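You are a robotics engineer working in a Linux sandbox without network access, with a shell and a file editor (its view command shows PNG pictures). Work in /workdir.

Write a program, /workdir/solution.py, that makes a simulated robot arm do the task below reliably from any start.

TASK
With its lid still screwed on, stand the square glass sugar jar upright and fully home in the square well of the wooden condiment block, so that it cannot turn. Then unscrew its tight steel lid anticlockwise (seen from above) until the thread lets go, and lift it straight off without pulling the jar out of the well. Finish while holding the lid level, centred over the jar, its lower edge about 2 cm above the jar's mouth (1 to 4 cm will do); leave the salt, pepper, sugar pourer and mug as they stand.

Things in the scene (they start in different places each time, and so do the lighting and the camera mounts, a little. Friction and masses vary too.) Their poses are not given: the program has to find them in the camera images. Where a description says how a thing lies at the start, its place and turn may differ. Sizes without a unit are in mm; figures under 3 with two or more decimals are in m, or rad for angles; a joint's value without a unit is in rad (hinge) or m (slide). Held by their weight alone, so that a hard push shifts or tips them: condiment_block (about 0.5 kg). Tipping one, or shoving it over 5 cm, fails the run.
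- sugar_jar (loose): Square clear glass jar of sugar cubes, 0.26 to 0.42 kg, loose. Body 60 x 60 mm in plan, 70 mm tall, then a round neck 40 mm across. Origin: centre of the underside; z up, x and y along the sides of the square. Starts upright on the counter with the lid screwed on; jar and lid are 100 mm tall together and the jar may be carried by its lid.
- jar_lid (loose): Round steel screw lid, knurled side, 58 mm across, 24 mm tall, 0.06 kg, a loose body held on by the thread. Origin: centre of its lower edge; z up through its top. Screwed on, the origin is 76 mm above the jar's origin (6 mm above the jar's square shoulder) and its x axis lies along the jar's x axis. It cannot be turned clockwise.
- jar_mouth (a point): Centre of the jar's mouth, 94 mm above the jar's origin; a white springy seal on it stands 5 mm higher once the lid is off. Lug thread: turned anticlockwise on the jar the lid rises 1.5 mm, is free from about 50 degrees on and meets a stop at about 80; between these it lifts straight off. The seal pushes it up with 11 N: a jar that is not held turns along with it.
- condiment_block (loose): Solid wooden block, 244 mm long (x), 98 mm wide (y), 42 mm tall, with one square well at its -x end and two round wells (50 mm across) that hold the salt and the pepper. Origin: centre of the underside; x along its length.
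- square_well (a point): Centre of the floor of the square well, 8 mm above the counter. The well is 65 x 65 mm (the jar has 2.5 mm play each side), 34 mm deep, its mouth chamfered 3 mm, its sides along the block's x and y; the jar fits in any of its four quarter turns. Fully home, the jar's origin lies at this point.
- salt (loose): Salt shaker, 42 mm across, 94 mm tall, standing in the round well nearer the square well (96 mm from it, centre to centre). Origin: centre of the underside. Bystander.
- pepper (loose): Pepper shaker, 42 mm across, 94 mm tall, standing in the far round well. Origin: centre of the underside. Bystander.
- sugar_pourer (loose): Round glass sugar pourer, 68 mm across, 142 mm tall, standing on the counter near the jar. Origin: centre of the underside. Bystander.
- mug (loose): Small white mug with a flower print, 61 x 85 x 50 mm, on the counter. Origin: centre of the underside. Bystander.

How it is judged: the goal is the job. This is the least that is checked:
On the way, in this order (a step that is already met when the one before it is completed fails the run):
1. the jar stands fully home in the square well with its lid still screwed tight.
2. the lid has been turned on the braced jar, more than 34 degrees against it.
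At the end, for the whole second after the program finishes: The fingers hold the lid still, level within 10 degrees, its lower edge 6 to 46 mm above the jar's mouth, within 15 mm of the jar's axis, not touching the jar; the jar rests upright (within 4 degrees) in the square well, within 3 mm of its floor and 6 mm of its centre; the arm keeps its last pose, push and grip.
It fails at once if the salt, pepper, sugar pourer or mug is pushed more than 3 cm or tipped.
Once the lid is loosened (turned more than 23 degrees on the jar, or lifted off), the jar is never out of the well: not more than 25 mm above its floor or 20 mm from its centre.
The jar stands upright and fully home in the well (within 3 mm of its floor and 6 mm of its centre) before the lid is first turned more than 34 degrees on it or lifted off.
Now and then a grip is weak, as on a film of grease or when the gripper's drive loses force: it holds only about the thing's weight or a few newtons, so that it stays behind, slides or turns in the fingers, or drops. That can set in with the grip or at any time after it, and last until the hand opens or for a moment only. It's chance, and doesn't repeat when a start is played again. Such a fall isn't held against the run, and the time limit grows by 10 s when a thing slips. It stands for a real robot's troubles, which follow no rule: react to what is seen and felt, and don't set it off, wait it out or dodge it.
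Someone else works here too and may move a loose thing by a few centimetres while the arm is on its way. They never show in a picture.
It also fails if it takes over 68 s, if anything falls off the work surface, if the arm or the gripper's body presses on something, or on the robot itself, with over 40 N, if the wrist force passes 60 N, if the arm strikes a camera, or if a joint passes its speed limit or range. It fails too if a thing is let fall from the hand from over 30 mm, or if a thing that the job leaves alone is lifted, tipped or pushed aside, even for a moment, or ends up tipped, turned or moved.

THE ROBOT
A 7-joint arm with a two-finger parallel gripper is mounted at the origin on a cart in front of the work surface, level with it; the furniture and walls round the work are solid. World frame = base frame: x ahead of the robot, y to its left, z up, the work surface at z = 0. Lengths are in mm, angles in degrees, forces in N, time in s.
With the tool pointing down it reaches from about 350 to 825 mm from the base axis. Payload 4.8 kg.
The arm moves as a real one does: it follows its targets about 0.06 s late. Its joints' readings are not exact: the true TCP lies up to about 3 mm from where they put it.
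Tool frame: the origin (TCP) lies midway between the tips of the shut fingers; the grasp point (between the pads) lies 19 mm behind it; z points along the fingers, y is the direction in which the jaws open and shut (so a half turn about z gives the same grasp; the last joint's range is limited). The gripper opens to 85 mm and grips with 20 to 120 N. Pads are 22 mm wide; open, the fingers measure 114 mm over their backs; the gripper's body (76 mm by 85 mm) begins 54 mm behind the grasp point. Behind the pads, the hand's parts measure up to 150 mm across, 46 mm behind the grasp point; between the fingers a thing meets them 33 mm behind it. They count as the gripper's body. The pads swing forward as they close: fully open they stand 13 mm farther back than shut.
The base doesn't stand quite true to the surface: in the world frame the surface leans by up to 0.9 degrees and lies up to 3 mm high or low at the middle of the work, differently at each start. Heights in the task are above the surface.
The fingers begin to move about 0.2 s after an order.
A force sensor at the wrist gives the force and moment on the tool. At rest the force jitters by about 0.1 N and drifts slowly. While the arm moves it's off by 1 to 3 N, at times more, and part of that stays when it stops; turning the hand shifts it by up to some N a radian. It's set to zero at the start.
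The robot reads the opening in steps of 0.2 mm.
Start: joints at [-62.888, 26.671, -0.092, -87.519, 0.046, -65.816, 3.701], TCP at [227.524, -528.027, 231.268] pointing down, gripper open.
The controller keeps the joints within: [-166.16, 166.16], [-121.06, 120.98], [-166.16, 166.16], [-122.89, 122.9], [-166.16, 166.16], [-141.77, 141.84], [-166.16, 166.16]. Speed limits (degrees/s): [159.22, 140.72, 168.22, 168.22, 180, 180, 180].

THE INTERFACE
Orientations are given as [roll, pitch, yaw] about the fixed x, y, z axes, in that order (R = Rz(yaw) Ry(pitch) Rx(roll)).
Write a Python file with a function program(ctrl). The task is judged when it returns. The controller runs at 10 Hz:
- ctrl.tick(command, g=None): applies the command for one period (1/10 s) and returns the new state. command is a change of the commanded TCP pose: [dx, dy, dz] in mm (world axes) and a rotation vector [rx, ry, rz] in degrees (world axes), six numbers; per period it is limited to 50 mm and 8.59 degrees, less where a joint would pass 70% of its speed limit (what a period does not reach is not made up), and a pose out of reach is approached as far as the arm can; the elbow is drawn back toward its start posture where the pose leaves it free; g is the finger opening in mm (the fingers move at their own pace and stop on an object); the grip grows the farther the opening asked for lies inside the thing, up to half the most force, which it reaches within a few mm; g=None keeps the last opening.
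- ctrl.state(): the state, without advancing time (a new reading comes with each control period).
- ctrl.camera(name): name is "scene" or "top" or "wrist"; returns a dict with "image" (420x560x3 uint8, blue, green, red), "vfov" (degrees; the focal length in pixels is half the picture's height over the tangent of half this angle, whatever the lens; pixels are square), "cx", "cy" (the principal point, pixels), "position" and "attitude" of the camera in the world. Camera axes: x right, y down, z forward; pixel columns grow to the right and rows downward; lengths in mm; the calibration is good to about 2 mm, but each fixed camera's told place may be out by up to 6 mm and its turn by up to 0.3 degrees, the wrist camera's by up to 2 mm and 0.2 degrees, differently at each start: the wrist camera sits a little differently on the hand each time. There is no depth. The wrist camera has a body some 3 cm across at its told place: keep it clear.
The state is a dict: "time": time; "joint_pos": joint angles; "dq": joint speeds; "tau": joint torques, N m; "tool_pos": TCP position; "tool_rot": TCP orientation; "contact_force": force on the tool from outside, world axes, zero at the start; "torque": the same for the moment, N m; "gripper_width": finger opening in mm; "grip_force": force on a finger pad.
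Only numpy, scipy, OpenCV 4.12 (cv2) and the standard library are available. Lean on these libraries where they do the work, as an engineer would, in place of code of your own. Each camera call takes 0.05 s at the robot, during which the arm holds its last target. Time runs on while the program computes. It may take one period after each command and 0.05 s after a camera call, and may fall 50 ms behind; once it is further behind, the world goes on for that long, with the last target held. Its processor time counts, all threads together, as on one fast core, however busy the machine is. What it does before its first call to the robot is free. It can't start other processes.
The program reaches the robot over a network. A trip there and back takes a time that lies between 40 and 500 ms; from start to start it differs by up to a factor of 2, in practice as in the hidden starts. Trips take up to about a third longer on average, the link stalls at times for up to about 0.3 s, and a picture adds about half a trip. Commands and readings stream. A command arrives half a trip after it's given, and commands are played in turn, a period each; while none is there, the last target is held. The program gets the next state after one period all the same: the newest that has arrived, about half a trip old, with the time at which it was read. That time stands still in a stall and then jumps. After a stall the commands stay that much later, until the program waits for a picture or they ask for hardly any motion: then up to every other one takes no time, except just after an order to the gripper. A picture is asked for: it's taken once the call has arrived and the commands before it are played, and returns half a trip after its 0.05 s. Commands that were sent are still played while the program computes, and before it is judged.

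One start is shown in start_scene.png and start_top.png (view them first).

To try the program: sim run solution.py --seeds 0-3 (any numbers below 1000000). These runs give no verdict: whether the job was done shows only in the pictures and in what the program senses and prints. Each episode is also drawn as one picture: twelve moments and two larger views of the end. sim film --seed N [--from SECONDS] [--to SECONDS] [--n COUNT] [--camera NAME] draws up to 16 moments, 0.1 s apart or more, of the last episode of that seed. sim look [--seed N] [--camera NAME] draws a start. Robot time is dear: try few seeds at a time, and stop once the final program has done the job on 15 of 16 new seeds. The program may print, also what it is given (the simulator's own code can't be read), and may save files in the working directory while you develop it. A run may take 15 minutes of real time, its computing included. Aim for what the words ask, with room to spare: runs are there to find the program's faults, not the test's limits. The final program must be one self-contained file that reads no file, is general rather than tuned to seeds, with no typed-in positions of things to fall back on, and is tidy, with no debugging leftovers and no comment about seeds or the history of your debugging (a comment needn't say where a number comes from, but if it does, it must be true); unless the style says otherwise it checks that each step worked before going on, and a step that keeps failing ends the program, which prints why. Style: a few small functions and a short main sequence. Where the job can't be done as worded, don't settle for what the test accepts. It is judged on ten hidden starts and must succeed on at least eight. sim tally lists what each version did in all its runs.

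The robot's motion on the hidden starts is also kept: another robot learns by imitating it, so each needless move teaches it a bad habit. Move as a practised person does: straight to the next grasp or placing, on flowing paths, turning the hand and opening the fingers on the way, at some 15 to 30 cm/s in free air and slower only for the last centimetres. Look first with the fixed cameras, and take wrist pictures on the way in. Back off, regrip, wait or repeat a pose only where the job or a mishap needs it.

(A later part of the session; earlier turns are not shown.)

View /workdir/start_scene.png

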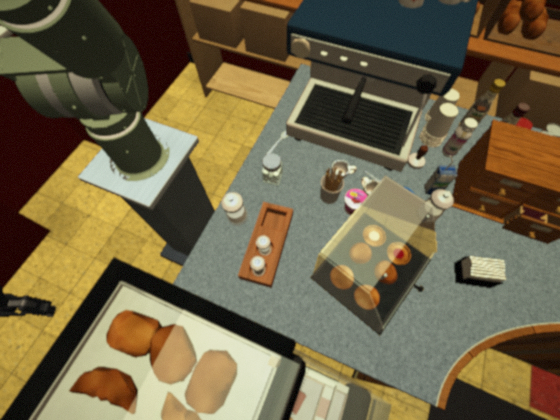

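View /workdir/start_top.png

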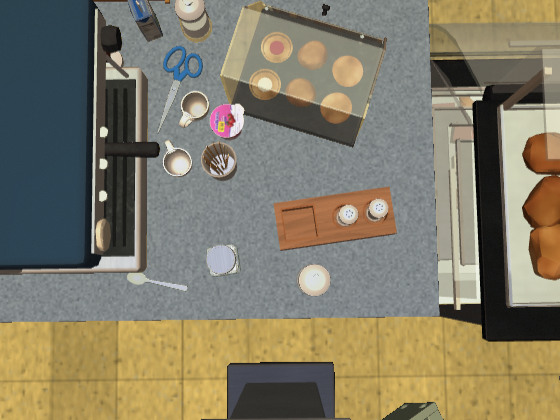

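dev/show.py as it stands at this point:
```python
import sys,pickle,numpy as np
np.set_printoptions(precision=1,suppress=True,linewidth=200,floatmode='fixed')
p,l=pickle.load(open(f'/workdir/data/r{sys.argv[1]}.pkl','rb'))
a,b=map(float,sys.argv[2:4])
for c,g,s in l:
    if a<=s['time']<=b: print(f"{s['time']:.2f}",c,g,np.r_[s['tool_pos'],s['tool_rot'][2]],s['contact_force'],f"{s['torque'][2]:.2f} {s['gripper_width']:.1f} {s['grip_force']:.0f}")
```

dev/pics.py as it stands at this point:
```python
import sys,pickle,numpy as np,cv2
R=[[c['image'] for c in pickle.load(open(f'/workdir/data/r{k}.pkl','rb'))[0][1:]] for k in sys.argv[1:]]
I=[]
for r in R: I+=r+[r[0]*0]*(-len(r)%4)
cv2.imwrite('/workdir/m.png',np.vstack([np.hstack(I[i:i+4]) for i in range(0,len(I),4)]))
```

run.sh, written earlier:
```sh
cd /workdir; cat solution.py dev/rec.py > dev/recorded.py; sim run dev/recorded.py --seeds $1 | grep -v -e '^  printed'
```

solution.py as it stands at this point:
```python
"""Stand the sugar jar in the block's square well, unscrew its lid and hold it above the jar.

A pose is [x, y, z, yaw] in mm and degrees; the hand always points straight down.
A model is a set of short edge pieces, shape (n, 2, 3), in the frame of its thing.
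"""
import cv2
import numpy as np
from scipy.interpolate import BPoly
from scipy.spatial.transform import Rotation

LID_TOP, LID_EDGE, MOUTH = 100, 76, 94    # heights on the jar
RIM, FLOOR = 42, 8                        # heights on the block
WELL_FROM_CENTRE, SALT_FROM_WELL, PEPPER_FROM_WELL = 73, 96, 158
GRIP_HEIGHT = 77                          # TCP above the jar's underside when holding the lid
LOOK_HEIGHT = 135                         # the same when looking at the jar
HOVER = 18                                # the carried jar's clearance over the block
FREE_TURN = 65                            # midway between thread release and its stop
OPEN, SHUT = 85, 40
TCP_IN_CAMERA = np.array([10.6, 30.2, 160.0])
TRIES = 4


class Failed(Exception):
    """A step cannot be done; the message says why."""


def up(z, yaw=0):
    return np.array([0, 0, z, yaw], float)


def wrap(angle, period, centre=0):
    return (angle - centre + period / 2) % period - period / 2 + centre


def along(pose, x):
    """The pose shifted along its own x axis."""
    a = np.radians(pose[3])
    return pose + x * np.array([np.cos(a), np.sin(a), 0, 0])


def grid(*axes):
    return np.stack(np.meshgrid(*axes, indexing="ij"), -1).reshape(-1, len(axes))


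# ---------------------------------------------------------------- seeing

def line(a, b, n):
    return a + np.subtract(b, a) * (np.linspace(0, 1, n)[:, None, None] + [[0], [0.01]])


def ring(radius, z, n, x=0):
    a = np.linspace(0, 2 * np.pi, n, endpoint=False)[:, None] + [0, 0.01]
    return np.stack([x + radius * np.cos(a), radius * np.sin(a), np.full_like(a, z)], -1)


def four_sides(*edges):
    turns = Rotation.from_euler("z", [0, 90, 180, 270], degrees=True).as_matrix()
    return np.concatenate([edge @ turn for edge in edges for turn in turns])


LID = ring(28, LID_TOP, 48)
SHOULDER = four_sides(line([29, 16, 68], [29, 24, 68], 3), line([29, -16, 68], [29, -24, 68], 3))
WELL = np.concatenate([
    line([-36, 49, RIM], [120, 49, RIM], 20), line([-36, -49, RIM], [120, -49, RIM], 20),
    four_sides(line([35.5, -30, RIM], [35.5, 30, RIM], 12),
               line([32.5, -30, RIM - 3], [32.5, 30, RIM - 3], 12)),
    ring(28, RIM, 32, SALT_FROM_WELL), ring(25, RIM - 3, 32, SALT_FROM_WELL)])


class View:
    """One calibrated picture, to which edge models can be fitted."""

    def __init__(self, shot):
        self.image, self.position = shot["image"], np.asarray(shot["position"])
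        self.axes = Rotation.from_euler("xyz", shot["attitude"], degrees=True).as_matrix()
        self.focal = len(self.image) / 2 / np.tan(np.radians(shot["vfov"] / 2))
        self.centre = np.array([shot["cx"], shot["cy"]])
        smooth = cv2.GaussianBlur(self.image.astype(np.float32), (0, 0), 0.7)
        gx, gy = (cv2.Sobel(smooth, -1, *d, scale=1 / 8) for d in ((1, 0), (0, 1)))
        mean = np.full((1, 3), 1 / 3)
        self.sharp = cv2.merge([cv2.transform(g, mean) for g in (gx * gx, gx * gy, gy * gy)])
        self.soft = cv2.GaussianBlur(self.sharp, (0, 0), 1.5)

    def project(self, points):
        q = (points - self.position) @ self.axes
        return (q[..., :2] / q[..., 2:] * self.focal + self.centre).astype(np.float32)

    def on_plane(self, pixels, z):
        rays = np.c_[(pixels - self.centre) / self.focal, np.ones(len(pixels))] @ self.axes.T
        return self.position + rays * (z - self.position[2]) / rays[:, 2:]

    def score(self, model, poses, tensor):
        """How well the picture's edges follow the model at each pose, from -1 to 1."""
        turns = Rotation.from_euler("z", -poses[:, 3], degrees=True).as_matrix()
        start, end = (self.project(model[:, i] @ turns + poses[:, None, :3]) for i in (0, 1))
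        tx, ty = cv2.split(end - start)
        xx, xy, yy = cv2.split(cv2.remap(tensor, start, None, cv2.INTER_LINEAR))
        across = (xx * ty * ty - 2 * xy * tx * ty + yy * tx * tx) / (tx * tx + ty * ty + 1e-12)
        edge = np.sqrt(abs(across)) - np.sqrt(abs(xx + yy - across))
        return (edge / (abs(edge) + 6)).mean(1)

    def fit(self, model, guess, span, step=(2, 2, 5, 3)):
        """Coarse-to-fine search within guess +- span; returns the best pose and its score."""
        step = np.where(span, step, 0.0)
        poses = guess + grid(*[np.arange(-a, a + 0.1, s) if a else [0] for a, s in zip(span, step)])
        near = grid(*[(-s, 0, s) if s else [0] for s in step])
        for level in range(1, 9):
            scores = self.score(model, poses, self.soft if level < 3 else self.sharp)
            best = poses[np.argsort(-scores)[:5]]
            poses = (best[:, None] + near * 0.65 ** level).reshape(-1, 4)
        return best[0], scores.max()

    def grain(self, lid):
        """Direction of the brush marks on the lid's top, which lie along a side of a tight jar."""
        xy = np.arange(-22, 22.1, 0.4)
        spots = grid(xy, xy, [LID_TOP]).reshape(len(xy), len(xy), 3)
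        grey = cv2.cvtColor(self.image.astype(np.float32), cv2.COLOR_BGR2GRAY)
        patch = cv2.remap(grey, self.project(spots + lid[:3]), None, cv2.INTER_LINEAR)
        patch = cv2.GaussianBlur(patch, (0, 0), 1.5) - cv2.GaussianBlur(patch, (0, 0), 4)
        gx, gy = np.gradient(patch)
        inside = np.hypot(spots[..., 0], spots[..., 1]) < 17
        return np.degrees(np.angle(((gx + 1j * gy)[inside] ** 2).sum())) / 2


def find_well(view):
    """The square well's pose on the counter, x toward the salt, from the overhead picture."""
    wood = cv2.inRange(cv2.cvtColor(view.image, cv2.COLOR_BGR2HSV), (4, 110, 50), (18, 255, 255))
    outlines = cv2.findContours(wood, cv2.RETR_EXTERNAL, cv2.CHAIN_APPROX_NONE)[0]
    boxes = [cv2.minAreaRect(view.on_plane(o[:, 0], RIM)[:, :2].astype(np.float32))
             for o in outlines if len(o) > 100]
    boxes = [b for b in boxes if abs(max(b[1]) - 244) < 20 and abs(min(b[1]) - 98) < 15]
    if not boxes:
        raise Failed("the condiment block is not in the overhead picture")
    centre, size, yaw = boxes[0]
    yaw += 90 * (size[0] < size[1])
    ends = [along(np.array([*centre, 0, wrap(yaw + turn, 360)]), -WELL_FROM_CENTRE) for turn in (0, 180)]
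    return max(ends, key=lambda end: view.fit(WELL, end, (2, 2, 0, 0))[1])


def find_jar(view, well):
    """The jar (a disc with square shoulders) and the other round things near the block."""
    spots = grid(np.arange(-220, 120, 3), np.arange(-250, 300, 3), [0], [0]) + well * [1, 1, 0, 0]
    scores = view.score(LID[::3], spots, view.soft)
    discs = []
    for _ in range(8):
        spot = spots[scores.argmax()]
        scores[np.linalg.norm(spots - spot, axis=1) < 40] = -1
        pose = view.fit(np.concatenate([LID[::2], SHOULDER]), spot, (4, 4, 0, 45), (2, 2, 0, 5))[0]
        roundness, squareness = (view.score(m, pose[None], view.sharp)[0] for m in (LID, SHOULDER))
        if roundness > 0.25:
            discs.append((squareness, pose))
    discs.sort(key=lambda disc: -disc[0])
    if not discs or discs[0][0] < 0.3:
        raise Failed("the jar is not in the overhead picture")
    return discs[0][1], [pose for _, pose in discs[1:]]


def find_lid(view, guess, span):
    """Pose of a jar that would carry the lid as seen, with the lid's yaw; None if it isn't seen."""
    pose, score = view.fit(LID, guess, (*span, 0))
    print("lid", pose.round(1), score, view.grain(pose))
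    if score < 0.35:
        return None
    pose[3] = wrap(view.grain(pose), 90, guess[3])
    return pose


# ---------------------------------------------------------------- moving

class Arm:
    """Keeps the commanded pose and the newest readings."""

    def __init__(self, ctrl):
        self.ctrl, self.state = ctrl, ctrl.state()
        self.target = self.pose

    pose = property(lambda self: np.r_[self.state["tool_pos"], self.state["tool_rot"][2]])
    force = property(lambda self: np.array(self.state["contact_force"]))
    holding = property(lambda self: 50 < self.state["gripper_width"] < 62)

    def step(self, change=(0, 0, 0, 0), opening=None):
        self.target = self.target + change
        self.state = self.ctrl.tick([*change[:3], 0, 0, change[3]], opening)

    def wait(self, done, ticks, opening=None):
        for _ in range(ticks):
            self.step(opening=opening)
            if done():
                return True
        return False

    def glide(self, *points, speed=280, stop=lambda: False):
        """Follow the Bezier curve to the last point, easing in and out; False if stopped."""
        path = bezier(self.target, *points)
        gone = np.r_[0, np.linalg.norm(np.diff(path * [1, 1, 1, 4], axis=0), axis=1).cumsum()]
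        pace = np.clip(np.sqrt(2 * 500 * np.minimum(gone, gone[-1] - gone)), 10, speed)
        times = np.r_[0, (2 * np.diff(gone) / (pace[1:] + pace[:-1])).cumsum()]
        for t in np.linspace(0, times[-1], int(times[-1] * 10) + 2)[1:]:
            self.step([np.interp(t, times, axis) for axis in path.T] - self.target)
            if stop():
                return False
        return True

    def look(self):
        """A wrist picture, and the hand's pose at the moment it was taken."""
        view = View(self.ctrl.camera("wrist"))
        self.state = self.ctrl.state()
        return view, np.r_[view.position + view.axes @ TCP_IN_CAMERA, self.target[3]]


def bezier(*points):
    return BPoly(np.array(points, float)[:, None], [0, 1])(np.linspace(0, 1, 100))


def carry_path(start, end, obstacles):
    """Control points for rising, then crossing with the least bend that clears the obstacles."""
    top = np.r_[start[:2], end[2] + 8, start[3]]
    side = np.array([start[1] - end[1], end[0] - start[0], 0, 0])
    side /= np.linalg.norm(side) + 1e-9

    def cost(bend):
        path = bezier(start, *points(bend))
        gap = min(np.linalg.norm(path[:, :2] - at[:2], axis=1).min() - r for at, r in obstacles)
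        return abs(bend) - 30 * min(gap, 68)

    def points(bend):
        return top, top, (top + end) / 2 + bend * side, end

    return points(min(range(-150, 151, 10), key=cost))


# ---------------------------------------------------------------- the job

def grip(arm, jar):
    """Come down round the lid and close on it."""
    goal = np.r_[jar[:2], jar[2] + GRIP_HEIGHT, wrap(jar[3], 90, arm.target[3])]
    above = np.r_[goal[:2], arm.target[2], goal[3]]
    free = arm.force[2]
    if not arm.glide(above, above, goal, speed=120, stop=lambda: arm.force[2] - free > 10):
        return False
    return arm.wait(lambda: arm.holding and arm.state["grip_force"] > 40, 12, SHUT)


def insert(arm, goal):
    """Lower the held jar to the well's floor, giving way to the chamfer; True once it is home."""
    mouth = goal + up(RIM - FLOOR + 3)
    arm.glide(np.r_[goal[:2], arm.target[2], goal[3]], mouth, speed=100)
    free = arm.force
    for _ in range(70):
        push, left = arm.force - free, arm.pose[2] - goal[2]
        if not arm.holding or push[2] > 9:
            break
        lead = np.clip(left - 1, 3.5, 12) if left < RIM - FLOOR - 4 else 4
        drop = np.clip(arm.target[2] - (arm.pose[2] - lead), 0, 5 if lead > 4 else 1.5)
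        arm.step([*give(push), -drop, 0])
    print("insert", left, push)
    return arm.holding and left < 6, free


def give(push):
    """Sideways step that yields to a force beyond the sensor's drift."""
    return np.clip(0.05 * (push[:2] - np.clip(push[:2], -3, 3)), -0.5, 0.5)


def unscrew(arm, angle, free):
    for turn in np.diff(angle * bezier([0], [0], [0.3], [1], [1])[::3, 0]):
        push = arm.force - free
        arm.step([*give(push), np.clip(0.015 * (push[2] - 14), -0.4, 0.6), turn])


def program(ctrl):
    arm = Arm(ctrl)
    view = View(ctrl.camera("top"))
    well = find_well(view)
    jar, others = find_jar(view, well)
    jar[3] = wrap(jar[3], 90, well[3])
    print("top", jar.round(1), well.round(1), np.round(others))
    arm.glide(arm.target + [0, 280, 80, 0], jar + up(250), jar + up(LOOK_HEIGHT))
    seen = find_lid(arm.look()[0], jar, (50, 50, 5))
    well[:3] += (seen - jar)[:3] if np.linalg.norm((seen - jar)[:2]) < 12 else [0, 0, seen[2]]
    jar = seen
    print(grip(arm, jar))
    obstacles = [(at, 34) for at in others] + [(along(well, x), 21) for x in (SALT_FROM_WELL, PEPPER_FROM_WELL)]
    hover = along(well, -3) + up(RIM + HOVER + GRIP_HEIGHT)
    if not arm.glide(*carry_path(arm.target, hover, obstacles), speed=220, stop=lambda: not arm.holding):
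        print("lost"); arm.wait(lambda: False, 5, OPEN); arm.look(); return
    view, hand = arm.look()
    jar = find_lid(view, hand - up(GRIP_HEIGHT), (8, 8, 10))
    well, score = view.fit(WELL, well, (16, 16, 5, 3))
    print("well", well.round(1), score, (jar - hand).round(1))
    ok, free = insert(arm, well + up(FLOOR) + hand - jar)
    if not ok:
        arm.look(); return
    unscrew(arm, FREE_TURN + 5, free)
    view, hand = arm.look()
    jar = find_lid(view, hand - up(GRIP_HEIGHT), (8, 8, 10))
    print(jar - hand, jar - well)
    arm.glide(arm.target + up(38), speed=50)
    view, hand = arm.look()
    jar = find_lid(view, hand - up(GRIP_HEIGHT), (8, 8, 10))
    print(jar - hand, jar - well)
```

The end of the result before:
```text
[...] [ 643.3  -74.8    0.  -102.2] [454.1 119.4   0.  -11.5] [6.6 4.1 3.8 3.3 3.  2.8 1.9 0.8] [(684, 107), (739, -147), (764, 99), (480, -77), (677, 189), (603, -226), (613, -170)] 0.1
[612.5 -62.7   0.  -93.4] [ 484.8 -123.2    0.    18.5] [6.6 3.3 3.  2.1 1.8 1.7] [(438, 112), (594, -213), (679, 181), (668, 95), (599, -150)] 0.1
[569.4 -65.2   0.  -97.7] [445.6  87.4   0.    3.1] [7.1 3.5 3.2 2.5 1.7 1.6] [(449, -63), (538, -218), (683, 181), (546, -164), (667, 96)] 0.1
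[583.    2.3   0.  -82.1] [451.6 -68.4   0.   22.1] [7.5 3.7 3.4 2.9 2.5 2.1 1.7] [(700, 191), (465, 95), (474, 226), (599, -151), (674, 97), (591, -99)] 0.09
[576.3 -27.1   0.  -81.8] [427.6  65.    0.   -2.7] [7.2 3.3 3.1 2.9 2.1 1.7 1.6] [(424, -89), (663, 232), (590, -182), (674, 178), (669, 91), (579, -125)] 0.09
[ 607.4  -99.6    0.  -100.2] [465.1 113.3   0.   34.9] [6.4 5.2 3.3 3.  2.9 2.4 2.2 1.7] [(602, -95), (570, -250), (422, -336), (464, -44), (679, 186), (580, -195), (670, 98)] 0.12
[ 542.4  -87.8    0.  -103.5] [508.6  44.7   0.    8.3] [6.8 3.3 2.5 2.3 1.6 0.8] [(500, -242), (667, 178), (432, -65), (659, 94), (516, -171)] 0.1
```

```bash
cd /workdir; python3 - <<'E'
s=open('solution.py').read()
s=s.replace('''    scores = view.score(LID[::3], spots, view.soft)
''','''    spots = spots[np.linalg.norm((spots - well)[:, :2], axis=1) > 50]
    scores = view.score(LID[::3], spots, view.soft)
''')
open('solution.py','w').write(s)
E
bash dev/run.sh 0-3
```

```text
seed 0: ran (9.44 s, 0.33 s of it while the program computed)
  peaks (forces smoothed over 0.04 s; joint_speed as a share of its limit): {'wrist_N': 10.69, 'joint_speed': 0.36}
    top [ 464.2  -81.3    0.  -114.4] [ 596.7  -30.5    0.  -104.2] [[ 687.  191.    0.  -19.]
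     [ 554. -178.    0.    3.]
     [ 443.   55.    0.   23.]
     [ 662.  239.    0.   29.]
     [ 673.   95.    0.  -40.]
     [ 569. -119.    0.   13.]]
    lid [ 462.5  -82.6    3.5 -114.4] 0.63592535 63.045704
    True
    lid [ 594.7  -26.2   68.9 -104.2] 0.66088694 75.19426
    well [ 595.3  -30.2    4.4 -104. ] 0.33389413 [ -0.8   0.6 -75.2  -0.6]
    insert 34.56223759335106 [-2.03943     1.33007132 11.17143729]
    REC 57711
seed 1: ran (16.09 s, 0.31 s of it while the program computed)
  peaks (forces smoothed over 0.04 s; joint_speed as a share of its limit): {'wrist_N': 38.57, 'joint_speed': 0.32}
    top [448.9 120.1   0.  -93.6] [587.3 -70.6   0.  -77.1] [[ 684.  111.    0.    7.]
     [ 613. -223.    0.   27.]
     [ 465.  -59.    0.   29.]
     [ 682.  196.    0.   39.]
     [ 599. -167.    0.   34.]]
    lid [455.9 115.3   2.6 -93.6] 0.52228945 85.24535
    True
    lid [594.3 -69.2  64.1 -77.1] 0.60536605 -76.23598
    well [594.3 -78.1   0.7 -77.2] 0.29698873 [  0.9   0.9 -77.7   0.8]
    insert 0.5973221486211884 [ 0.69290816  0.87974841 14.38672947]
    lid [592.1 -76.6   8.5  -8. ] 0.615076 -8.199663
    [ -0.3912774    1.155      -77.53003125  -0.20797485] [-2.29267427  1.57956234  7.74423809 68.9537645 ]
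    lid [594.5 -78.4  49.3  -8. ] 0.60380894 -8.227468
    [ -0.62257421   1.28603206 -77.75396945  -0.23577923] [ 0.15167051 -0.27892134 48.61053244 68.92596012]
    REC 74383
seed 2: ran (15.71 s, 0.33 s of it while the program computed)
  peaks (forces smoothed over 0.04 s; joint_speed as a share of its limit): {'wrist_N': 55.98, 'joint_speed': 0.26}
    top [468.3 -70.3   0.  -78.4] [ 606.9  -51.7    0.  -101.8] [[ 719.  240.    0.  -27.]
     [ 472.  225.    0.   -3.]
     [ 487.  108.    0.   30.]
     [ 569. -200.    0.    5.]
     [ 692.  190.    0.   43.]
     [ 576. -145.    0.   14.]
     [ 675.   96.    0.   31.]]
    lid [ 4.644e+02 -7.290e+01 -4.000e-01 -7.840e+01] 0.668541 -79.436104
    True
    lid [ 602.8  -51.3   61.  -101.8] 0.6934395 77.8177
    well [ 604.8  -52.4   -1.  -102.5] 0.301672 [ -0.8  -1.1 -78.8  -0.3]
    insert 0.2334247546454975 [ 0.43341374  3.77480228 41.97087733]
    lid [605.2 -53.7   8.  -32.1] 0.6780074 -33.17671
    [  1.17116329  -1.02625107 -78.38261139  -1.03394765] [ 0.37751874 -1.3390407   9.00989832 69.30404216]
    lid [607.  -52.5  49.2 -32.1] 0.67446786 -33.05129
    [  1.02265982  -1.01719188 -78.51459445  -0.90852803] [ 2.15405396 -0.129587   50.26037295 69.42946178]
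    REC 39655
seed 3: ran (16.17 s, 0.32 s of it while the program computed)
  peaks (forces smoothed over 0.04 s; joint_speed as a share of its limit): {'wrist_N': 41.04, 'joint_speed': 0.2}
    top [471.   71.    0.  -49.5] [576.8 -30.6   0.  -87.6] [[ 421.  -51.    0.   -8.]
     [ 656.  232.    0.   29.]
     [ 467.  218.    0.   -0.]
     [ 680.  185.    0.    9.]
     [ 666.   93.    0.   12.]
     [ 577. -182.    0.   18.]
     [ 572. -122.    0.   34.]]
    lid [472.3  75.8  -2.1 -49.5] 0.6207761 -50.474102
    True
    lid [577.9 -22.5  59.6 -87.6] 0.65534425 -86.55986
    well [ 5.789e+02 -2.600e+01  2.000e-01 -8.790e+01] 0.34183818 [ -0.2  -1.7 -76.8   1. ]
    insert -0.500723153257681 [ 0.16078633  1.83847027 15.11672127]
    lid [579.5 -26.7   7.1 -18.9] 0.66498804 -20.027622
    [  1.62622034  -0.72845784 -76.79694914  -1.10263169] [ 0.51291883 -0.66856446  6.93685538 67.88884675]
    lid [580.8 -25.5  47.9 -18.9] 0.66725034 -19.665588
    [  1.39804456  -0.73079216 -76.75488861  -0.74059785] [ 1.83334014  0.52561841 47.72210582 68.25088059]
    REC 37638
seed 0 drawn, picture: /workdir/pics/film_18_0.png
seed 1 drawn, picture: /workdir/pics/film_18_1.png
seed 2 drawn, picture: /workdir/pics/film_18_2.png
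seed 3 drawn, picture: /workdir/pics/film_18_3.png
4 run
```

```bash
cd /workdir; python3 dev/show.py 57711 7.5 20; echo; python3 dev/show.py 39655 3.5 20; echo;  python3 dev/show.py 74383 8 20; python3 dev/pics.py 57711 74383 39655 37638
```

View /workdir/m.png

```text
7.53 [ 596.1  -30.8  120.0 -103.4] None [ 596.0  -33.6  122.3 -103.3] [ 4.9 -2.1 -4.4] -0.01 55.1 66
7.62 [ 596.1  -30.8  118.5 -103.4] None [ 596.8  -32.3  122.3 -103.3] [ 4.6 -2.1 -4.8] 0.00 55.1 66
7.72 [ 596.1  -30.8  118.3 -103.4] None [ 597.5  -31.8  122.4 -103.3] [ 3.1 -2.0 -4.5] -0.03 55.1 66
7.83 [ 596.1  -30.8  118.3 -103.4] None [ 597.6  -31.7  122.1 -103.3] [ 2.7 -1.6  7.2] 0.00 55.1 67

3.58 [466.7 -71.4 134.7 -78.8] None [466.8 -71.2 135.9 -78.6] [ 0.1 -0.5  0.2] 0.01 85.4 0
3.67 [465.0 -72.5 129.0 -79.3] None [466.8 -71.2 135.9 -78.5] [ 0.0 -0.6  0.2] 0.00 85.4 0
3.77 [464.6 -72.8 118.6 -79.4] None [467.2 -71.5 136.0 -78.5] [-0.4  0.1  0.3] 0.01 85.4 0
3.88 [464.5 -72.8 107.7 -79.4] None [469.3 -74.3 135.3 -78.8] [-0.4 -0.4  1.2] 0.01 85.4 0
3.98 [464.4 -72.9  96.8 -79.4] None [472.6 -75.4 129.3 -79.3] [ 0.5 -0.1  0.9] 0.01 85.4 0
4.08 [464.4 -72.9  86.4 -79.4] None [470.5 -74.5 115.7 -79.4] [ 1.2 -0.9 -0.3] 0.01 85.4 0
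4.17 [464.4 -72.9  79.5 -79.4] None [465.8 -73.4  99.8 -79.4] [-2.3 -0.1 -0.1] 0.00 85.4 0
4.28 [464.4 -72.9  76.6 -79.4] None [463.5 -73.1  86.8 -79.4] [ 0.2 -0.3  0.2] 0.01 85.4 0
4.38 [464.4 -72.9  76.6 -79.4] 40 [462.6 -73.1  78.2 -79.4] [-0.8 -0.6 -0.3] 0.01 85.4 0
4.47 [464.4 -72.9  76.6 -79.4] 40 [462.8 -73.2  74.8 -79.4] [-0.4 -0.0  0.0] 0.01 85.4 0
4.58 [464.4 -72.9  76.6 -79.4] 40 [462.4 -73.1  74.8 -79.4] [ 0.1 -0.0  0.5] -0.00 85.4 0
4.67 [464.4 -72.9  76.6 -79.4] 40 [461.7 -73.1  74.9 -79.4] [ 0.2 -0.3  0.2] -0.00 84.1 0
4.78 [464.4 -72.9  76.6 -79.4] 40 [460.9 -73.0  75.1 -79.4] [ 0.5 -0.5 -0.1] 0.01 69.7 0
4.88 [464.4 -72.9  76.6 -79.4] 40 [460.7 -73.0  75.5 -79.4] [-2.4 -0.2 10.4] -0.01 55.5 42
4.97 [464.4 -72.9  80.0 -79.4] None [462.3 -73.1  76.5 -79.4] [-0.1 -0.7 -3.8] 0.01 55.1 66
5.08 [464.4 -72.8  88.3 -79.4] None [464.0 -73.2  77.5 -79.4] [-0.7 -0.5 -4.0] 0.01 55.1 65
5.17 [464.7 -72.7 101.5 -79.5] None [464.7 -73.3  78.8 -79.4] [ 0.5 -0.4  9.2] 0.00 55.1 51
5.28 [466.9 -71.4 119.4 -79.9] None [462.4 -73.1  83.0 -79.5] [-0.1 -0.3 -4.0] -0.00 55.0 65
5.38 [477.9 -66.1 134.9 -81.7] None [461.9 -73.0  94.1 -79.5] [-0.9  0.3 -4.9] 0.00 55.0 65
5.47 [494.7 -59.5 139.6 -84.5] None [463.4 -72.4 110.1 -79.6] [-1.0 -0.9 -4.1] 0.02 55.0 65
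5.58 [512.4 -54.0 140.6 -87.4] None [472.3 -69.2 132.6 -81.2] [-2.7  0.4 -2.4] -0.00 55.0 65
5.67 [530.5 -49.9 140.3 -90.4] None [491.9 -62.9 148.1 -83.7] [ 0.7 -1.2 -2.3] 0.02 55.0 65
5.78 [548.8 -47.5 139.5 -93.3] None [511.8 -55.9 152.8 -86.5] [ 0.3 -1.1 -1.2] 0.01 55.0 65
5.88 [567.1 -46.7 138.5 -96.2] None [528.3 -50.9 149.7 -89.3] [-0.0 -2.1 -3.0] 0.01 55.0 65
5.97 [582.5 -47.6 137.7 -98.6] None [544.7 -47.9 145.6 -92.3] [-1.3  0.0 -4.1] 0.01 55.0 65
6.08 [ 593.7  -49.2  137.1 -100.3] None [562.5 -46.7 143.5 -95.2] [-2.0 -0.6 -2.4] 0.01 55.0 65
6.17 [ 600.7  -50.7  136.7 -101.4] None [579.7 -46.9 142.5 -97.7] [-0.2 -0.3 -3.1] 0.01 55.0 65
6.28 [ 603.6  -51.4  136.6 -101.8] None [592.9 -47.0 141.4 -99.5] [-0.3 -2.0 -3.6] 0.02 55.0 65
6.78 [ 604.7  -51.3  135.1 -102.0] None [ 604.6  -50.9  138.6 -101.9] [-1.0 -1.2 -3.5] 0.02 55.0 65
6.88 [ 605.4  -51.3  130.1 -102.1] None [ 604.6  -50.9  138.6 -101.9] [-0.9 -1.1 -3.4] 0.01 55.0 65
6.98 [ 605.6  -51.3  124.8 -102.1] None [ 604.6  -51.3  138.3 -102.0] [-0.7 -1.2 -2.8] 0.01 55.0 65
7.08 [ 605.6  -51.3  122.7 -102.1] None [ 604.1  -51.4  135.4 -102.1] [-2.2 -0.9 -2.9] 0.02 55.0 65
7.18 [ 605.6  -51.3  122.7 -102.1] None [ 607.1  -51.5  129.8 -102.2] [-0.5 -1.1 -3.0] 0.02 55.0 65
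7.28 [ 605.6  -51.3  122.7 -102.1] None [ 607.9  -51.6  124.4 -102.2] [-0.7 -1.4 -2.9] 0.03 55.0 65
7.38 [ 605.6  -51.3  121.2 -102.1] None [ 606.7  -51.7  121.9 -102.2] [-1.1 -0.6 -3.6] 0.02 55.0 65
7.48 [ 605.6  -51.3  119.7 -102.1] None [ 605.4  -51.7  121.0 -102.2] [-1.0 -0.9 -3.6] 0.01 55.0 65
7.58 [ 605.6  -51.3  118.2 -102.1] None [ 605.4  -51.7  120.4 -102.2] [-0.7 -1.0 -3.1] 0.02 55.0 65
7.68 [ 605.6  -51.3  116.7 -102.1] None [ 605.5  -51.7  119.7 -102.1] [-0.9 -1.4 -3.5] 0.02 55.0 65
7.78 [ 605.6  -51.3  115.7 -102.1] None [ 605.6  -51.7  119.0 -102.1] [-1.0 -0.8 -3.7] 0.02 55.0 65
7.88 [ 605.6  -51.3  115.0 -102.1] None [ 605.9  -51.7  118.4 -102.2] [-1.1 -1.3 -3.4] 0.02 55.0 65
7.98 [ 605.6  -51.3  114.4 -102.1] None [ 606.2  -51.7  118.0 -102.1] [-0.9 -1.1 -3.3] 0.02 55.0 65
8.07 [ 605.6  -51.3  114.0 -102.1] None [ 606.3  -51.8  117.7 -102.1] [-1.0 -0.9 -3.0] 0.02 55.0 65
8.18 [ 605.6  -51.3  113.7 -102.1] None [ 606.5  -51.8  117.5 -102.2] [-0.8 -1.3 -3.2] 0.02 55.0 65
8.28 [ 605.6  -51.3  113.5 -102.1] None [ 606.6  -51.7  117.0 -102.1] [-1.0 -1.0 -3.1] 0.02 55.0 65
8.38 [ 605.6  -51.3  113.0 -102.1] None [ 606.3  -51.7  115.9 -102.2] [-1.0 -1.0 -3.4] 0.02 55.0 65
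8.48 [ 605.6  -51.3  111.9 -102.1] None [ 605.8  -51.7  114.6 -102.1] [-0.3 -1.3 -3.4] 0.01 55.0 65
8.58 [ 605.6  -51.3  106.9 -102.1] None [ 605.7  -51.7  113.7 -102.1] [-0.7 -1.2 -3.8] 0.02 55.0 65
8.68 [ 605.6  -51.3  101.9 -102.1] None [ 605.8  -51.8  113.1 -102.2] [-0.6 -0.9 -3.2] 0.02 55.0 65
8.78 [ 605.6  -51.3  101.1 -102.1] None [ 606.6  -51.8  111.2 -102.1] [-0.5 -1.5 -3.0] 0.01 55.0 65
8.88 [ 605.6  -51.3   99.2 -102.1] None [ 606.4  -51.7  105.6 -102.1] [-0.8 -0.9 -3.3] 0.01 55.0 65
8.98 [ 605.6  -51.3   94.2 -102.1] None [ 604.5  -51.6  100.2 -102.1] [-1.3 -1.1 -3.7] 0.02 55.0 65
9.08 [ 605.6  -51.3   89.2 -102.1] None [ 604.6  -51.6   98.3 -102.1] [-0.8 -1.0 -3.7] 0.02 55.0 65
9.18 [ 605.6  -51.3   86.7 -102.1] None [ 606.4  -51.8   97.2 -102.1] [-0.3 -1.1 -3.4] 0.03 55.0 65
9.28 [ 605.6  -51.3   86.7 -102.1] None [ 606.6  -51.8   93.3 -102.1] [-0.5 -1.4 -3.2] 0.01 55.0 65
9.38 [ 605.6  -51.3   86.7 -102.1] None [ 605.4  -51.7   88.1 -102.1] [-1.3 -1.0 -3.2] 0.02 55.0 65
9.47 [ 605.6  -51.3   85.2 -102.1] None [ 605.2  -51.8   85.9 -102.1] [-1.8  2.9 39.1] 0.01 55.0 70
9.58 [ 605.6  -51.3   85.6 -102.0] None [ 605.2  -51.8   85.9 -102.1] [-3.0  3.7 44.1] 0.01 55.0 71
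9.68 [ 605.6  -51.2   86.1 -101.7] None [ 605.3  -51.8   85.9 -102.1] [-5.2  3.3 45.1] -0.01 55.0 71
9.78 [ 605.6  -51.1   86.6 -101.1] None [ 605.4  -51.8   85.9 -102.1] [-7.5  2.1 45.4] -0.02 55.0 71
9.88 [ 605.5  -51.1   87.2 -100.3] None [ 605.6  -52.0   85.9 -102.0] [-7.5  2.6 49.4] -0.05 55.0 71
9.97 [605.4 -51.1  87.7 -99.2] None [ 605.9  -52.2   85.8 -101.6] [-5.2  1.2 54.1] -0.15 55.0 72
10.08 [605.4 -51.1  88.3 -97.9] None [ 606.4  -52.5   85.9 -100.8] [-4.3 -0.1 47.5] -0.14 55.0 71
10.18 [605.4 -51.1  88.9 -96.4] None [606.6 -52.5  86.0 -99.8] [-0.2 -2.0 35.2] -0.09 55.0 70
10.28 [605.4 -51.1  89.2 -94.6] None [606.4 -52.4  86.0 -98.6] [ 1.2 -2.5 25.4] -0.07 55.0 69
10.38 [605.4 -51.1  89.4 -92.7] None [606.1 -52.3  86.1 -97.3] [ 0.7 -2.4 20.7] -0.05 55.0 68
10.48 [605.4 -51.1  89.6 -90.5] None [605.9 -52.1  86.1 -95.5] [-0.0 -1.9 16.4] -0.03 55.0 68
10.58 [605.4 -51.1  89.7 -88.1] None [605.6 -52.0  86.1 -93.6] [ 0.2 -1.7 15.0] -0.03 55.0 67
10.68 [605.4 -51.1  89.7 -85.6] None [605.4 -51.9  86.1 -91.5] [ 0.2 -0.9 13.7] -0.04 55.0 67
10.78 [605.4 -51.1  89.8 -82.9] None [605.3 -51.8  86.2 -89.2] [ 1.3 -1.6 11.8] -0.02 55.0 67
10.88 [605.4 -51.1  89.8 -80.0] None [605.1 -51.8  86.2 -86.7] [ 1.0 -1.7 11.6] -0.03 55.0 67
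10.98 [605.4 -51.1  89.8 -77.1] None [604.9 -51.8  86.2 -84.1] [ 1.8 -1.3 11.0] -0.02 55.0 67
11.08 [605.5 -51.1  89.8 -74.0] None [604.7 -51.8  86.2 -81.3] [ 1.5 -1.7 11.5] -0.02 55.0 67
11.18 [605.5 -51.1  89.8 -70.8] None [604.6 -51.8  86.2 -78.3] [ 1.7 -1.9 11.0] -0.03 55.0 67
11.28 [605.6 -51.1  89.8 -67.5] None [604.5 -51.9  86.2 -75.5] [ 1.4 -1.3 11.6] -0.03 55.0 67
11.38 [605.6 -51.1  89.8 -64.3] None [604.5 -51.9  86.2 -72.4] [-0.3 -2.1 10.9] -0.03 55.0 67
11.48 [605.6 -51.1  89.8 -61.0] None [604.5 -51.9  86.2 -68.9] [-0.2 -1.6 12.5] -0.03 55.0 67
11.58 [605.6 -51.1  89.8 -57.7] None [604.5 -52.0  86.2 -65.6] [ 0.3 -2.0 10.8] -0.04 55.0 67
11.68 [605.6 -51.1  89.8 -54.4] None [604.5 -52.0  86.2 -62.3] [-0.6 -2.4 11.8] -0.03 55.0 67
11.78 [605.6 -51.1  89.8 -51.3] None [604.4 -52.0  86.2 -59.1] [-0.4 -2.2 12.7] -0.03 55.0 67
11.88 [605.6 -51.1  89.8 -48.2] None [604.3 -52.0  86.2 -55.8] [-0.6 -2.7 12.2] -0.03 55.0 67
11.98 [605.6 -51.1  89.9 -45.3] None [604.3 -52.1  86.2 -52.6] [-1.0 -1.9 12.5] -0.04 55.0 67
12.08 [605.6 -51.1  89.9 -42.6] None [604.3 -52.0  86.2 -49.5] [-0.2 -1.5 11.3] -0.04 55.0 67
12.18 [605.6 -51.1  89.9 -40.1] None [604.4 -52.0  86.2 -46.6] [ 0.3 -1.5 11.3] -0.04 55.0 67
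12.28 [605.6 -51.1  89.9 -37.9] None [604.3 -52.0  86.2 -43.8] [-0.3 -2.0 11.4] -0.04 55.0 67
12.38 [605.6 -51.1  89.9 -35.9] None [604.3 -52.0  86.2 -41.2] [-0.6 -1.3 11.3] -0.03 55.0 67
12.48 [605.6 -51.1  89.9 -34.3] None [604.2 -52.0  86.2 -38.9] [-0.3 -2.1 11.1] -0.04 55.0 67
12.58 [605.6 -51.1  89.9 -33.2] None [604.3 -52.0  86.3 -36.8] [-0.7 -1.7 10.8] -0.04 55.0 67
12.68 [605.6 -51.1  89.9 -32.4] None [604.2 -52.0  86.2 -35.1] [-1.1 -1.6 12.0] -0.04 55.0 67
12.78 [605.6 -51.1  89.9 -32.1] None [604.2 -52.0  86.2 -33.8] [-0.7 -0.8 11.5] -0.05 55.0 67
13.21 [605.6 -51.1  92.7 -32.1] None [603.5 -54.4  86.5 -32.1] [ 0.8  2.6 10.7] -0.01 55.0 67
13.31 [605.6 -51.1  97.3 -32.1] None [603.5 -54.4  86.5 -32.2] [ 0.7  2.5 10.6] -0.00 55.0 67
13.41 [605.6 -51.1 102.0 -32.1] None [603.1 -54.3  86.5 -32.1] [ 2.5  0.5 10.3] -0.02 55.0 67
13.51 [605.6 -51.1 106.6 -32.1] None [601.5 -54.3  87.9 -32.1] [2.2 1.4 9.7] -0.00 55.0 67
13.61 [605.6 -51.1 111.2 -32.1] None [600.5 -54.3  92.1 -32.1] [ 0.3  0.3 -0.7] -0.00 55.0 66
13.71 [605.6 -51.1 115.8 -32.1] None [600.6 -53.6  98.0 -32.1] [-0.5  0.2 -1.2] -0.00 55.0 66
13.81 [605.6 -51.1 120.5 -32.1] None [602.9 -53.1 106.0 -32.2] [-0.4  0.5 -0.5] 0.00 55.0 66
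13.91 [605.6 -51.1 125.1 -32.1] None [605.0 -52.5 113.6 -32.2] [ 0.3  1.2 -0.2] -0.01 55.0 66
14.01 [605.6 -51.1 127.9 -32.1] None [605.7 -51.8 119.8 -32.1] [-0.3  0.5 -0.5] -0.01 55.0 66

8.07 [593.4 -79.0 123.4 -78.0] None [595.6 -82.1 124.1 -78.0] [-1.3  0.1 -5.0] -0.02 55.0 65
8.17 [593.4 -79.0 121.9 -78.0] None [593.8 -82.0 121.6 -78.1] [-0.9 -0.2 -5.2] -0.02 55.0 65
8.28 [593.4 -79.0 120.4 -78.0] None [592.9 -82.4 121.3 -78.2] [-1.3 -0.5 -3.9] -0.02 55.0 65
8.38 [593.4 -79.0 118.9 -78.0] None [593.4 -81.7 121.2 -78.1] [-1.4 -1.0 -0.4] -0.00 55.0 66
8.47 [593.4 -79.0 117.4 -78.0] None [593.7 -80.5 120.8 -78.1] [-0.9 -0.1 -5.0] -0.01 55.0 65
8.57 [593.4 -79.0 116.8 -78.0] None [594.0 -79.9 120.6 -78.0] [-1.1 -0.4 -4.8] -0.02 55.0 65
8.67 [593.4 -79.0 116.6 -78.0] None [594.5 -79.6 120.5 -78.0] [-1.2 -0.3 -4.7] -0.02 55.0 65
8.78 [593.4 -79.0 116.5 -78.0] None [594.5 -79.6 120.0 -78.0] [-0.9 -0.4 -4.6] -0.02 55.0 65
8.88 [593.4 -79.0 116.0 -78.0] None [593.9 -79.5 118.7 -78.0] [-1.1 -0.6 -4.4] -0.01 55.0 65
8.97 [593.4 -79.0 114.7 -78.0] None [593.2 -79.4 117.4 -78.0] [-1.4 -0.5 -4.9] -0.03 55.0 65
9.07 [593.4 -79.0 113.4 -78.0] None [592.9 -79.4 116.3 -78.0] [-1.1 -0.6 -4.8] -0.01 55.0 65
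9.18 [593.4 -79.0 108.4 -78.0] None [593.2 -79.4 115.2 -78.0] [-0.7 -0.6 -4.6] -0.01 55.0 65
9.27 [593.4 -79.0 103.4 -78.0] None [593.6 -79.4 114.0 -78.0] [-1.4 -0.1 -4.5] -0.02 55.0 65
9.37 [593.4 -79.0 102.0 -78.0] None [595.5 -79.6 111.1 -78.0] [-0.5 -0.9 -4.0] -0.02 55.0 65
9.47 [593.4 -79.0  99.1 -78.0] None [594.7 -79.5 105.2 -78.0] [-0.7 -0.1 -5.1] -0.01 55.0 65
9.57 [593.4 -79.0  94.1 -78.0] None [592.6 -79.3 100.6 -78.0] [ 0.0  0.2 -4.5] -0.03 55.0 65
9.68 [593.4 -79.0  89.1 -78.0] None [593.4 -79.4  98.4 -78.0] [-0.6 -0.4 -4.5] -0.01 55.0 65
9.78 [593.4 -79.0  87.4 -78.0] None [594.4 -79.6  95.5 -78.0] [-1.2 -0.7 -3.8] -0.02 55.0 65
9.88 [593.4 -79.0  87.4 -78.0] None [594.0 -79.5  90.6 -78.0] [-0.6 -0.6 -4.6] -0.03 55.0 65
9.97 [593.4 -79.0  87.1 -78.0] None [592.7 -79.4  87.0 -78.0] [-1.3  0.6 10.1] -0.00 55.0 67
10.07 [593.4 -79.0  87.1 -77.9] None [592.6 -79.4  86.3 -78.0] [ 1.0  0.6 10.8] -0.03 55.0 67
10.17 [593.4 -79.0  87.1 -77.5] None [592.6 -79.4  86.3 -78.0] [ 0.9  0.7 11.0] -0.02 55.0 67
10.28 [593.4 -79.0  87.1 -76.9] None [592.6 -79.4  86.4 -77.8] [ 1.0  0.2 10.7] -0.03 55.0 67
10.38 [593.4 -79.0  87.1 -76.1] None [592.6 -79.4  86.4 -77.5] [ 0.0 -0.2 10.8] -0.05 55.0 67
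10.47 [593.4 -79.0  87.1 -75.0] None [592.6 -79.4  86.3 -77.0] [-0.2 -0.3 10.9] -0.05 55.0 67
10.57 [593.4 -79.0  87.2 -73.7] None [592.5 -79.4  86.4 -76.2] [-0.4 -0.1 10.6] -0.05 55.0 67
10.68 [593.4 -79.0  87.2 -72.2] None [592.7 -79.0  86.3 -75.2] [-1.1 -3.4 11.0] -0.04 55.0 67
10.77 [593.4 -79.0  87.2 -70.5] None [592.8 -77.3  85.8 -74.1] [-0.4 -5.6 11.3] -0.06 55.0 67
10.87 [593.4 -79.1  87.2 -68.5] None [592.9 -77.4  85.6 -72.6] [-4.4 -0.6 41.7] -0.15 55.0 71
10.97 [593.4 -79.1  87.7 -66.4] None [593.0 -77.4  85.6 -70.7] [ 0.2 -2.7 32.8] -0.14 55.0 70
11.07 [593.4 -79.1  88.0 -64.0] None [593.1 -77.3  85.6 -68.8] [-0.9 -1.8 33.0] -0.12 55.0 70
11.18 [593.4 -79.1  88.4 -61.5] None [593.1 -77.3  85.7 -66.6] [ 1.1 -3.3 21.6] -0.09 55.0 68
11.28 [593.4 -79.1  88.6 -58.7] None [592.8 -77.2  85.7 -64.3] [ 1.7 -3.2 18.6] -0.07 55.0 68
11.37 [593.5 -79.1  88.7 -55.9] None [592.6 -77.2  85.8 -61.9] [ 2.2 -3.5 15.3] -0.05 55.0 68
11.47 [593.5 -79.1  88.8 -52.9] None [592.4 -77.3  85.8 -59.0] [ 2.3 -4.4 12.9] -0.06 55.0 67
11.57 [593.6 -79.2  88.8 -49.8] None [592.2 -77.3  85.8 -56.4] [ 2.0 -4.3 11.9] -0.04 55.0 67
11.68 [593.7 -79.3  88.9 -46.6] None [592.1 -77.3  85.8 -53.2] [ 2.2 -4.4 11.1] -0.04 55.0 67
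11.78 [593.7 -79.3  88.9 -43.4] None [592.1 -77.2  85.8 -50.1] [ 2.9 -2.9 11.1] -0.03 55.0 67
11.88 [593.8 -79.3  88.9 -40.1] None [592.1 -77.2  85.8 -46.9] [ 3.0 -2.5 11.4] -0.02 55.0 67
11.97 [593.9 -79.3  88.9 -36.8] None [592.3 -77.2  85.8 -44.0] [ 3.1 -2.1 11.8] -0.02 55.0 67
12.07 [594.0 -79.3  89.0 -33.5] None [592.3 -77.1  85.8 -40.4] [ 3.2 -1.0 10.5] -0.00 55.0 67
12.17 [594.1 -79.3  89.0 -30.3] None [592.3 -77.1  85.8 -37.4] [ 2.5 -0.4 11.3] 0.00 55.0 67
12.28 [594.2 -79.3  89.0 -27.1] None [592.4 -77.0  85.8 -33.8] [ 2.1  0.1 11.8] -0.00 55.0 67
12.38 [594.3 -79.3  89.0 -24.1] None [592.4 -77.0  85.8 -30.6] [ 1.8 -0.1 12.0] 0.00 55.0 67
12.47 [594.3 -79.3  89.1 -21.2] None [592.5 -76.9  85.8 -27.7] [ 2.1  0.8 12.4] 0.02 55.0 67
12.57 [594.4 -79.3  89.1 -18.5] None [592.5 -76.9  85.8 -24.6] [ 2.7  0.8 11.7] 0.03 55.0 67
12.67 [594.5 -79.3  89.2 -16.0] None [592.5 -76.9  85.8 -21.7] [ 2.9  1.0 11.9] 0.03 55.0 67
12.77 [594.6 -79.3  89.2 -13.7] None [592.5 -76.9  85.8 -19.0] [ 2.0  0.8 11.5] 0.03 55.0 67
12.87 [594.6 -79.3  89.2 -11.8] None [592.6 -76.9  85.9 -16.5] [ 2.7  1.8 10.8] 0.04 55.0 67
12.97 [594.7 -79.3  89.2 -10.2] None [592.7 -76.8  85.9 -14.2] [ 2.1  2.5 11.4] 0.05 55.0 67
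13.07 [594.8 -79.3  89.3  -9.0] None [592.8 -76.8  85.9 -12.2] [ 1.7  2.8 11.2] 0.05 55.0 67
13.17 [594.8 -79.3  89.3  -8.3] None [592.8 -76.8  85.8 -10.6] [ 1.9  3.3 11.5] 0.04 55.0 67
13.27 [594.8 -79.3  89.3  -8.0] None [592.8 -76.8  85.8  -9.3] [ 2.7  3.7 11.1] 0.05 55.0 67
13.65 [594.8 -79.3  92.1  -8.0] None [591.9 -79.2  86.2  -8.0] [ 6.5  9.3 10.7] 0.05 55.0 67
13.74 [594.8 -79.3  96.7  -8.0] None [591.9 -79.2  86.1  -8.0] [ 6.9  7.4 10.9] 0.04 55.0 67
13.84 [594.8 -79.3 101.4  -8.0] None [591.2 -78.7  86.2  -7.9] [8.3 5.0 9.3] 0.11 55.0 67
13.94 [594.8 -79.3 106.0  -8.0] None [590.0 -78.8  88.6  -7.9] [7.2 5.9 8.2] 0.11 55.0 67
14.05 [594.8 -79.3 110.6  -8.0] None [589.3 -78.7  93.4  -7.9] [ 4.2  4.4 -0.9] 0.10 55.0 66
14.14 [594.8 -79.3 115.3  -8.0] None [590.1 -78.9  99.5  -8.0] [ 2.3  5.4 -0.6] 0.09 55.0 66
14.24 [594.8 -79.3 119.9  -8.0] None [592.6 -79.4 107.4  -8.0] [2.3 5.1 0.4] 0.10 55.0 66
14.35 [594.8 -79.3 124.5  -8.0] None [594.4 -79.6 115.1  -8.0] [ 2.3  5.0 -0.2] 0.09 55.0 66
14.44 [594.8 -79.3 127.3  -8.0] None [594.8 -79.7 120.3  -8.0] [ 2.0  5.6 -1.2] 0.09 55.0 66
```

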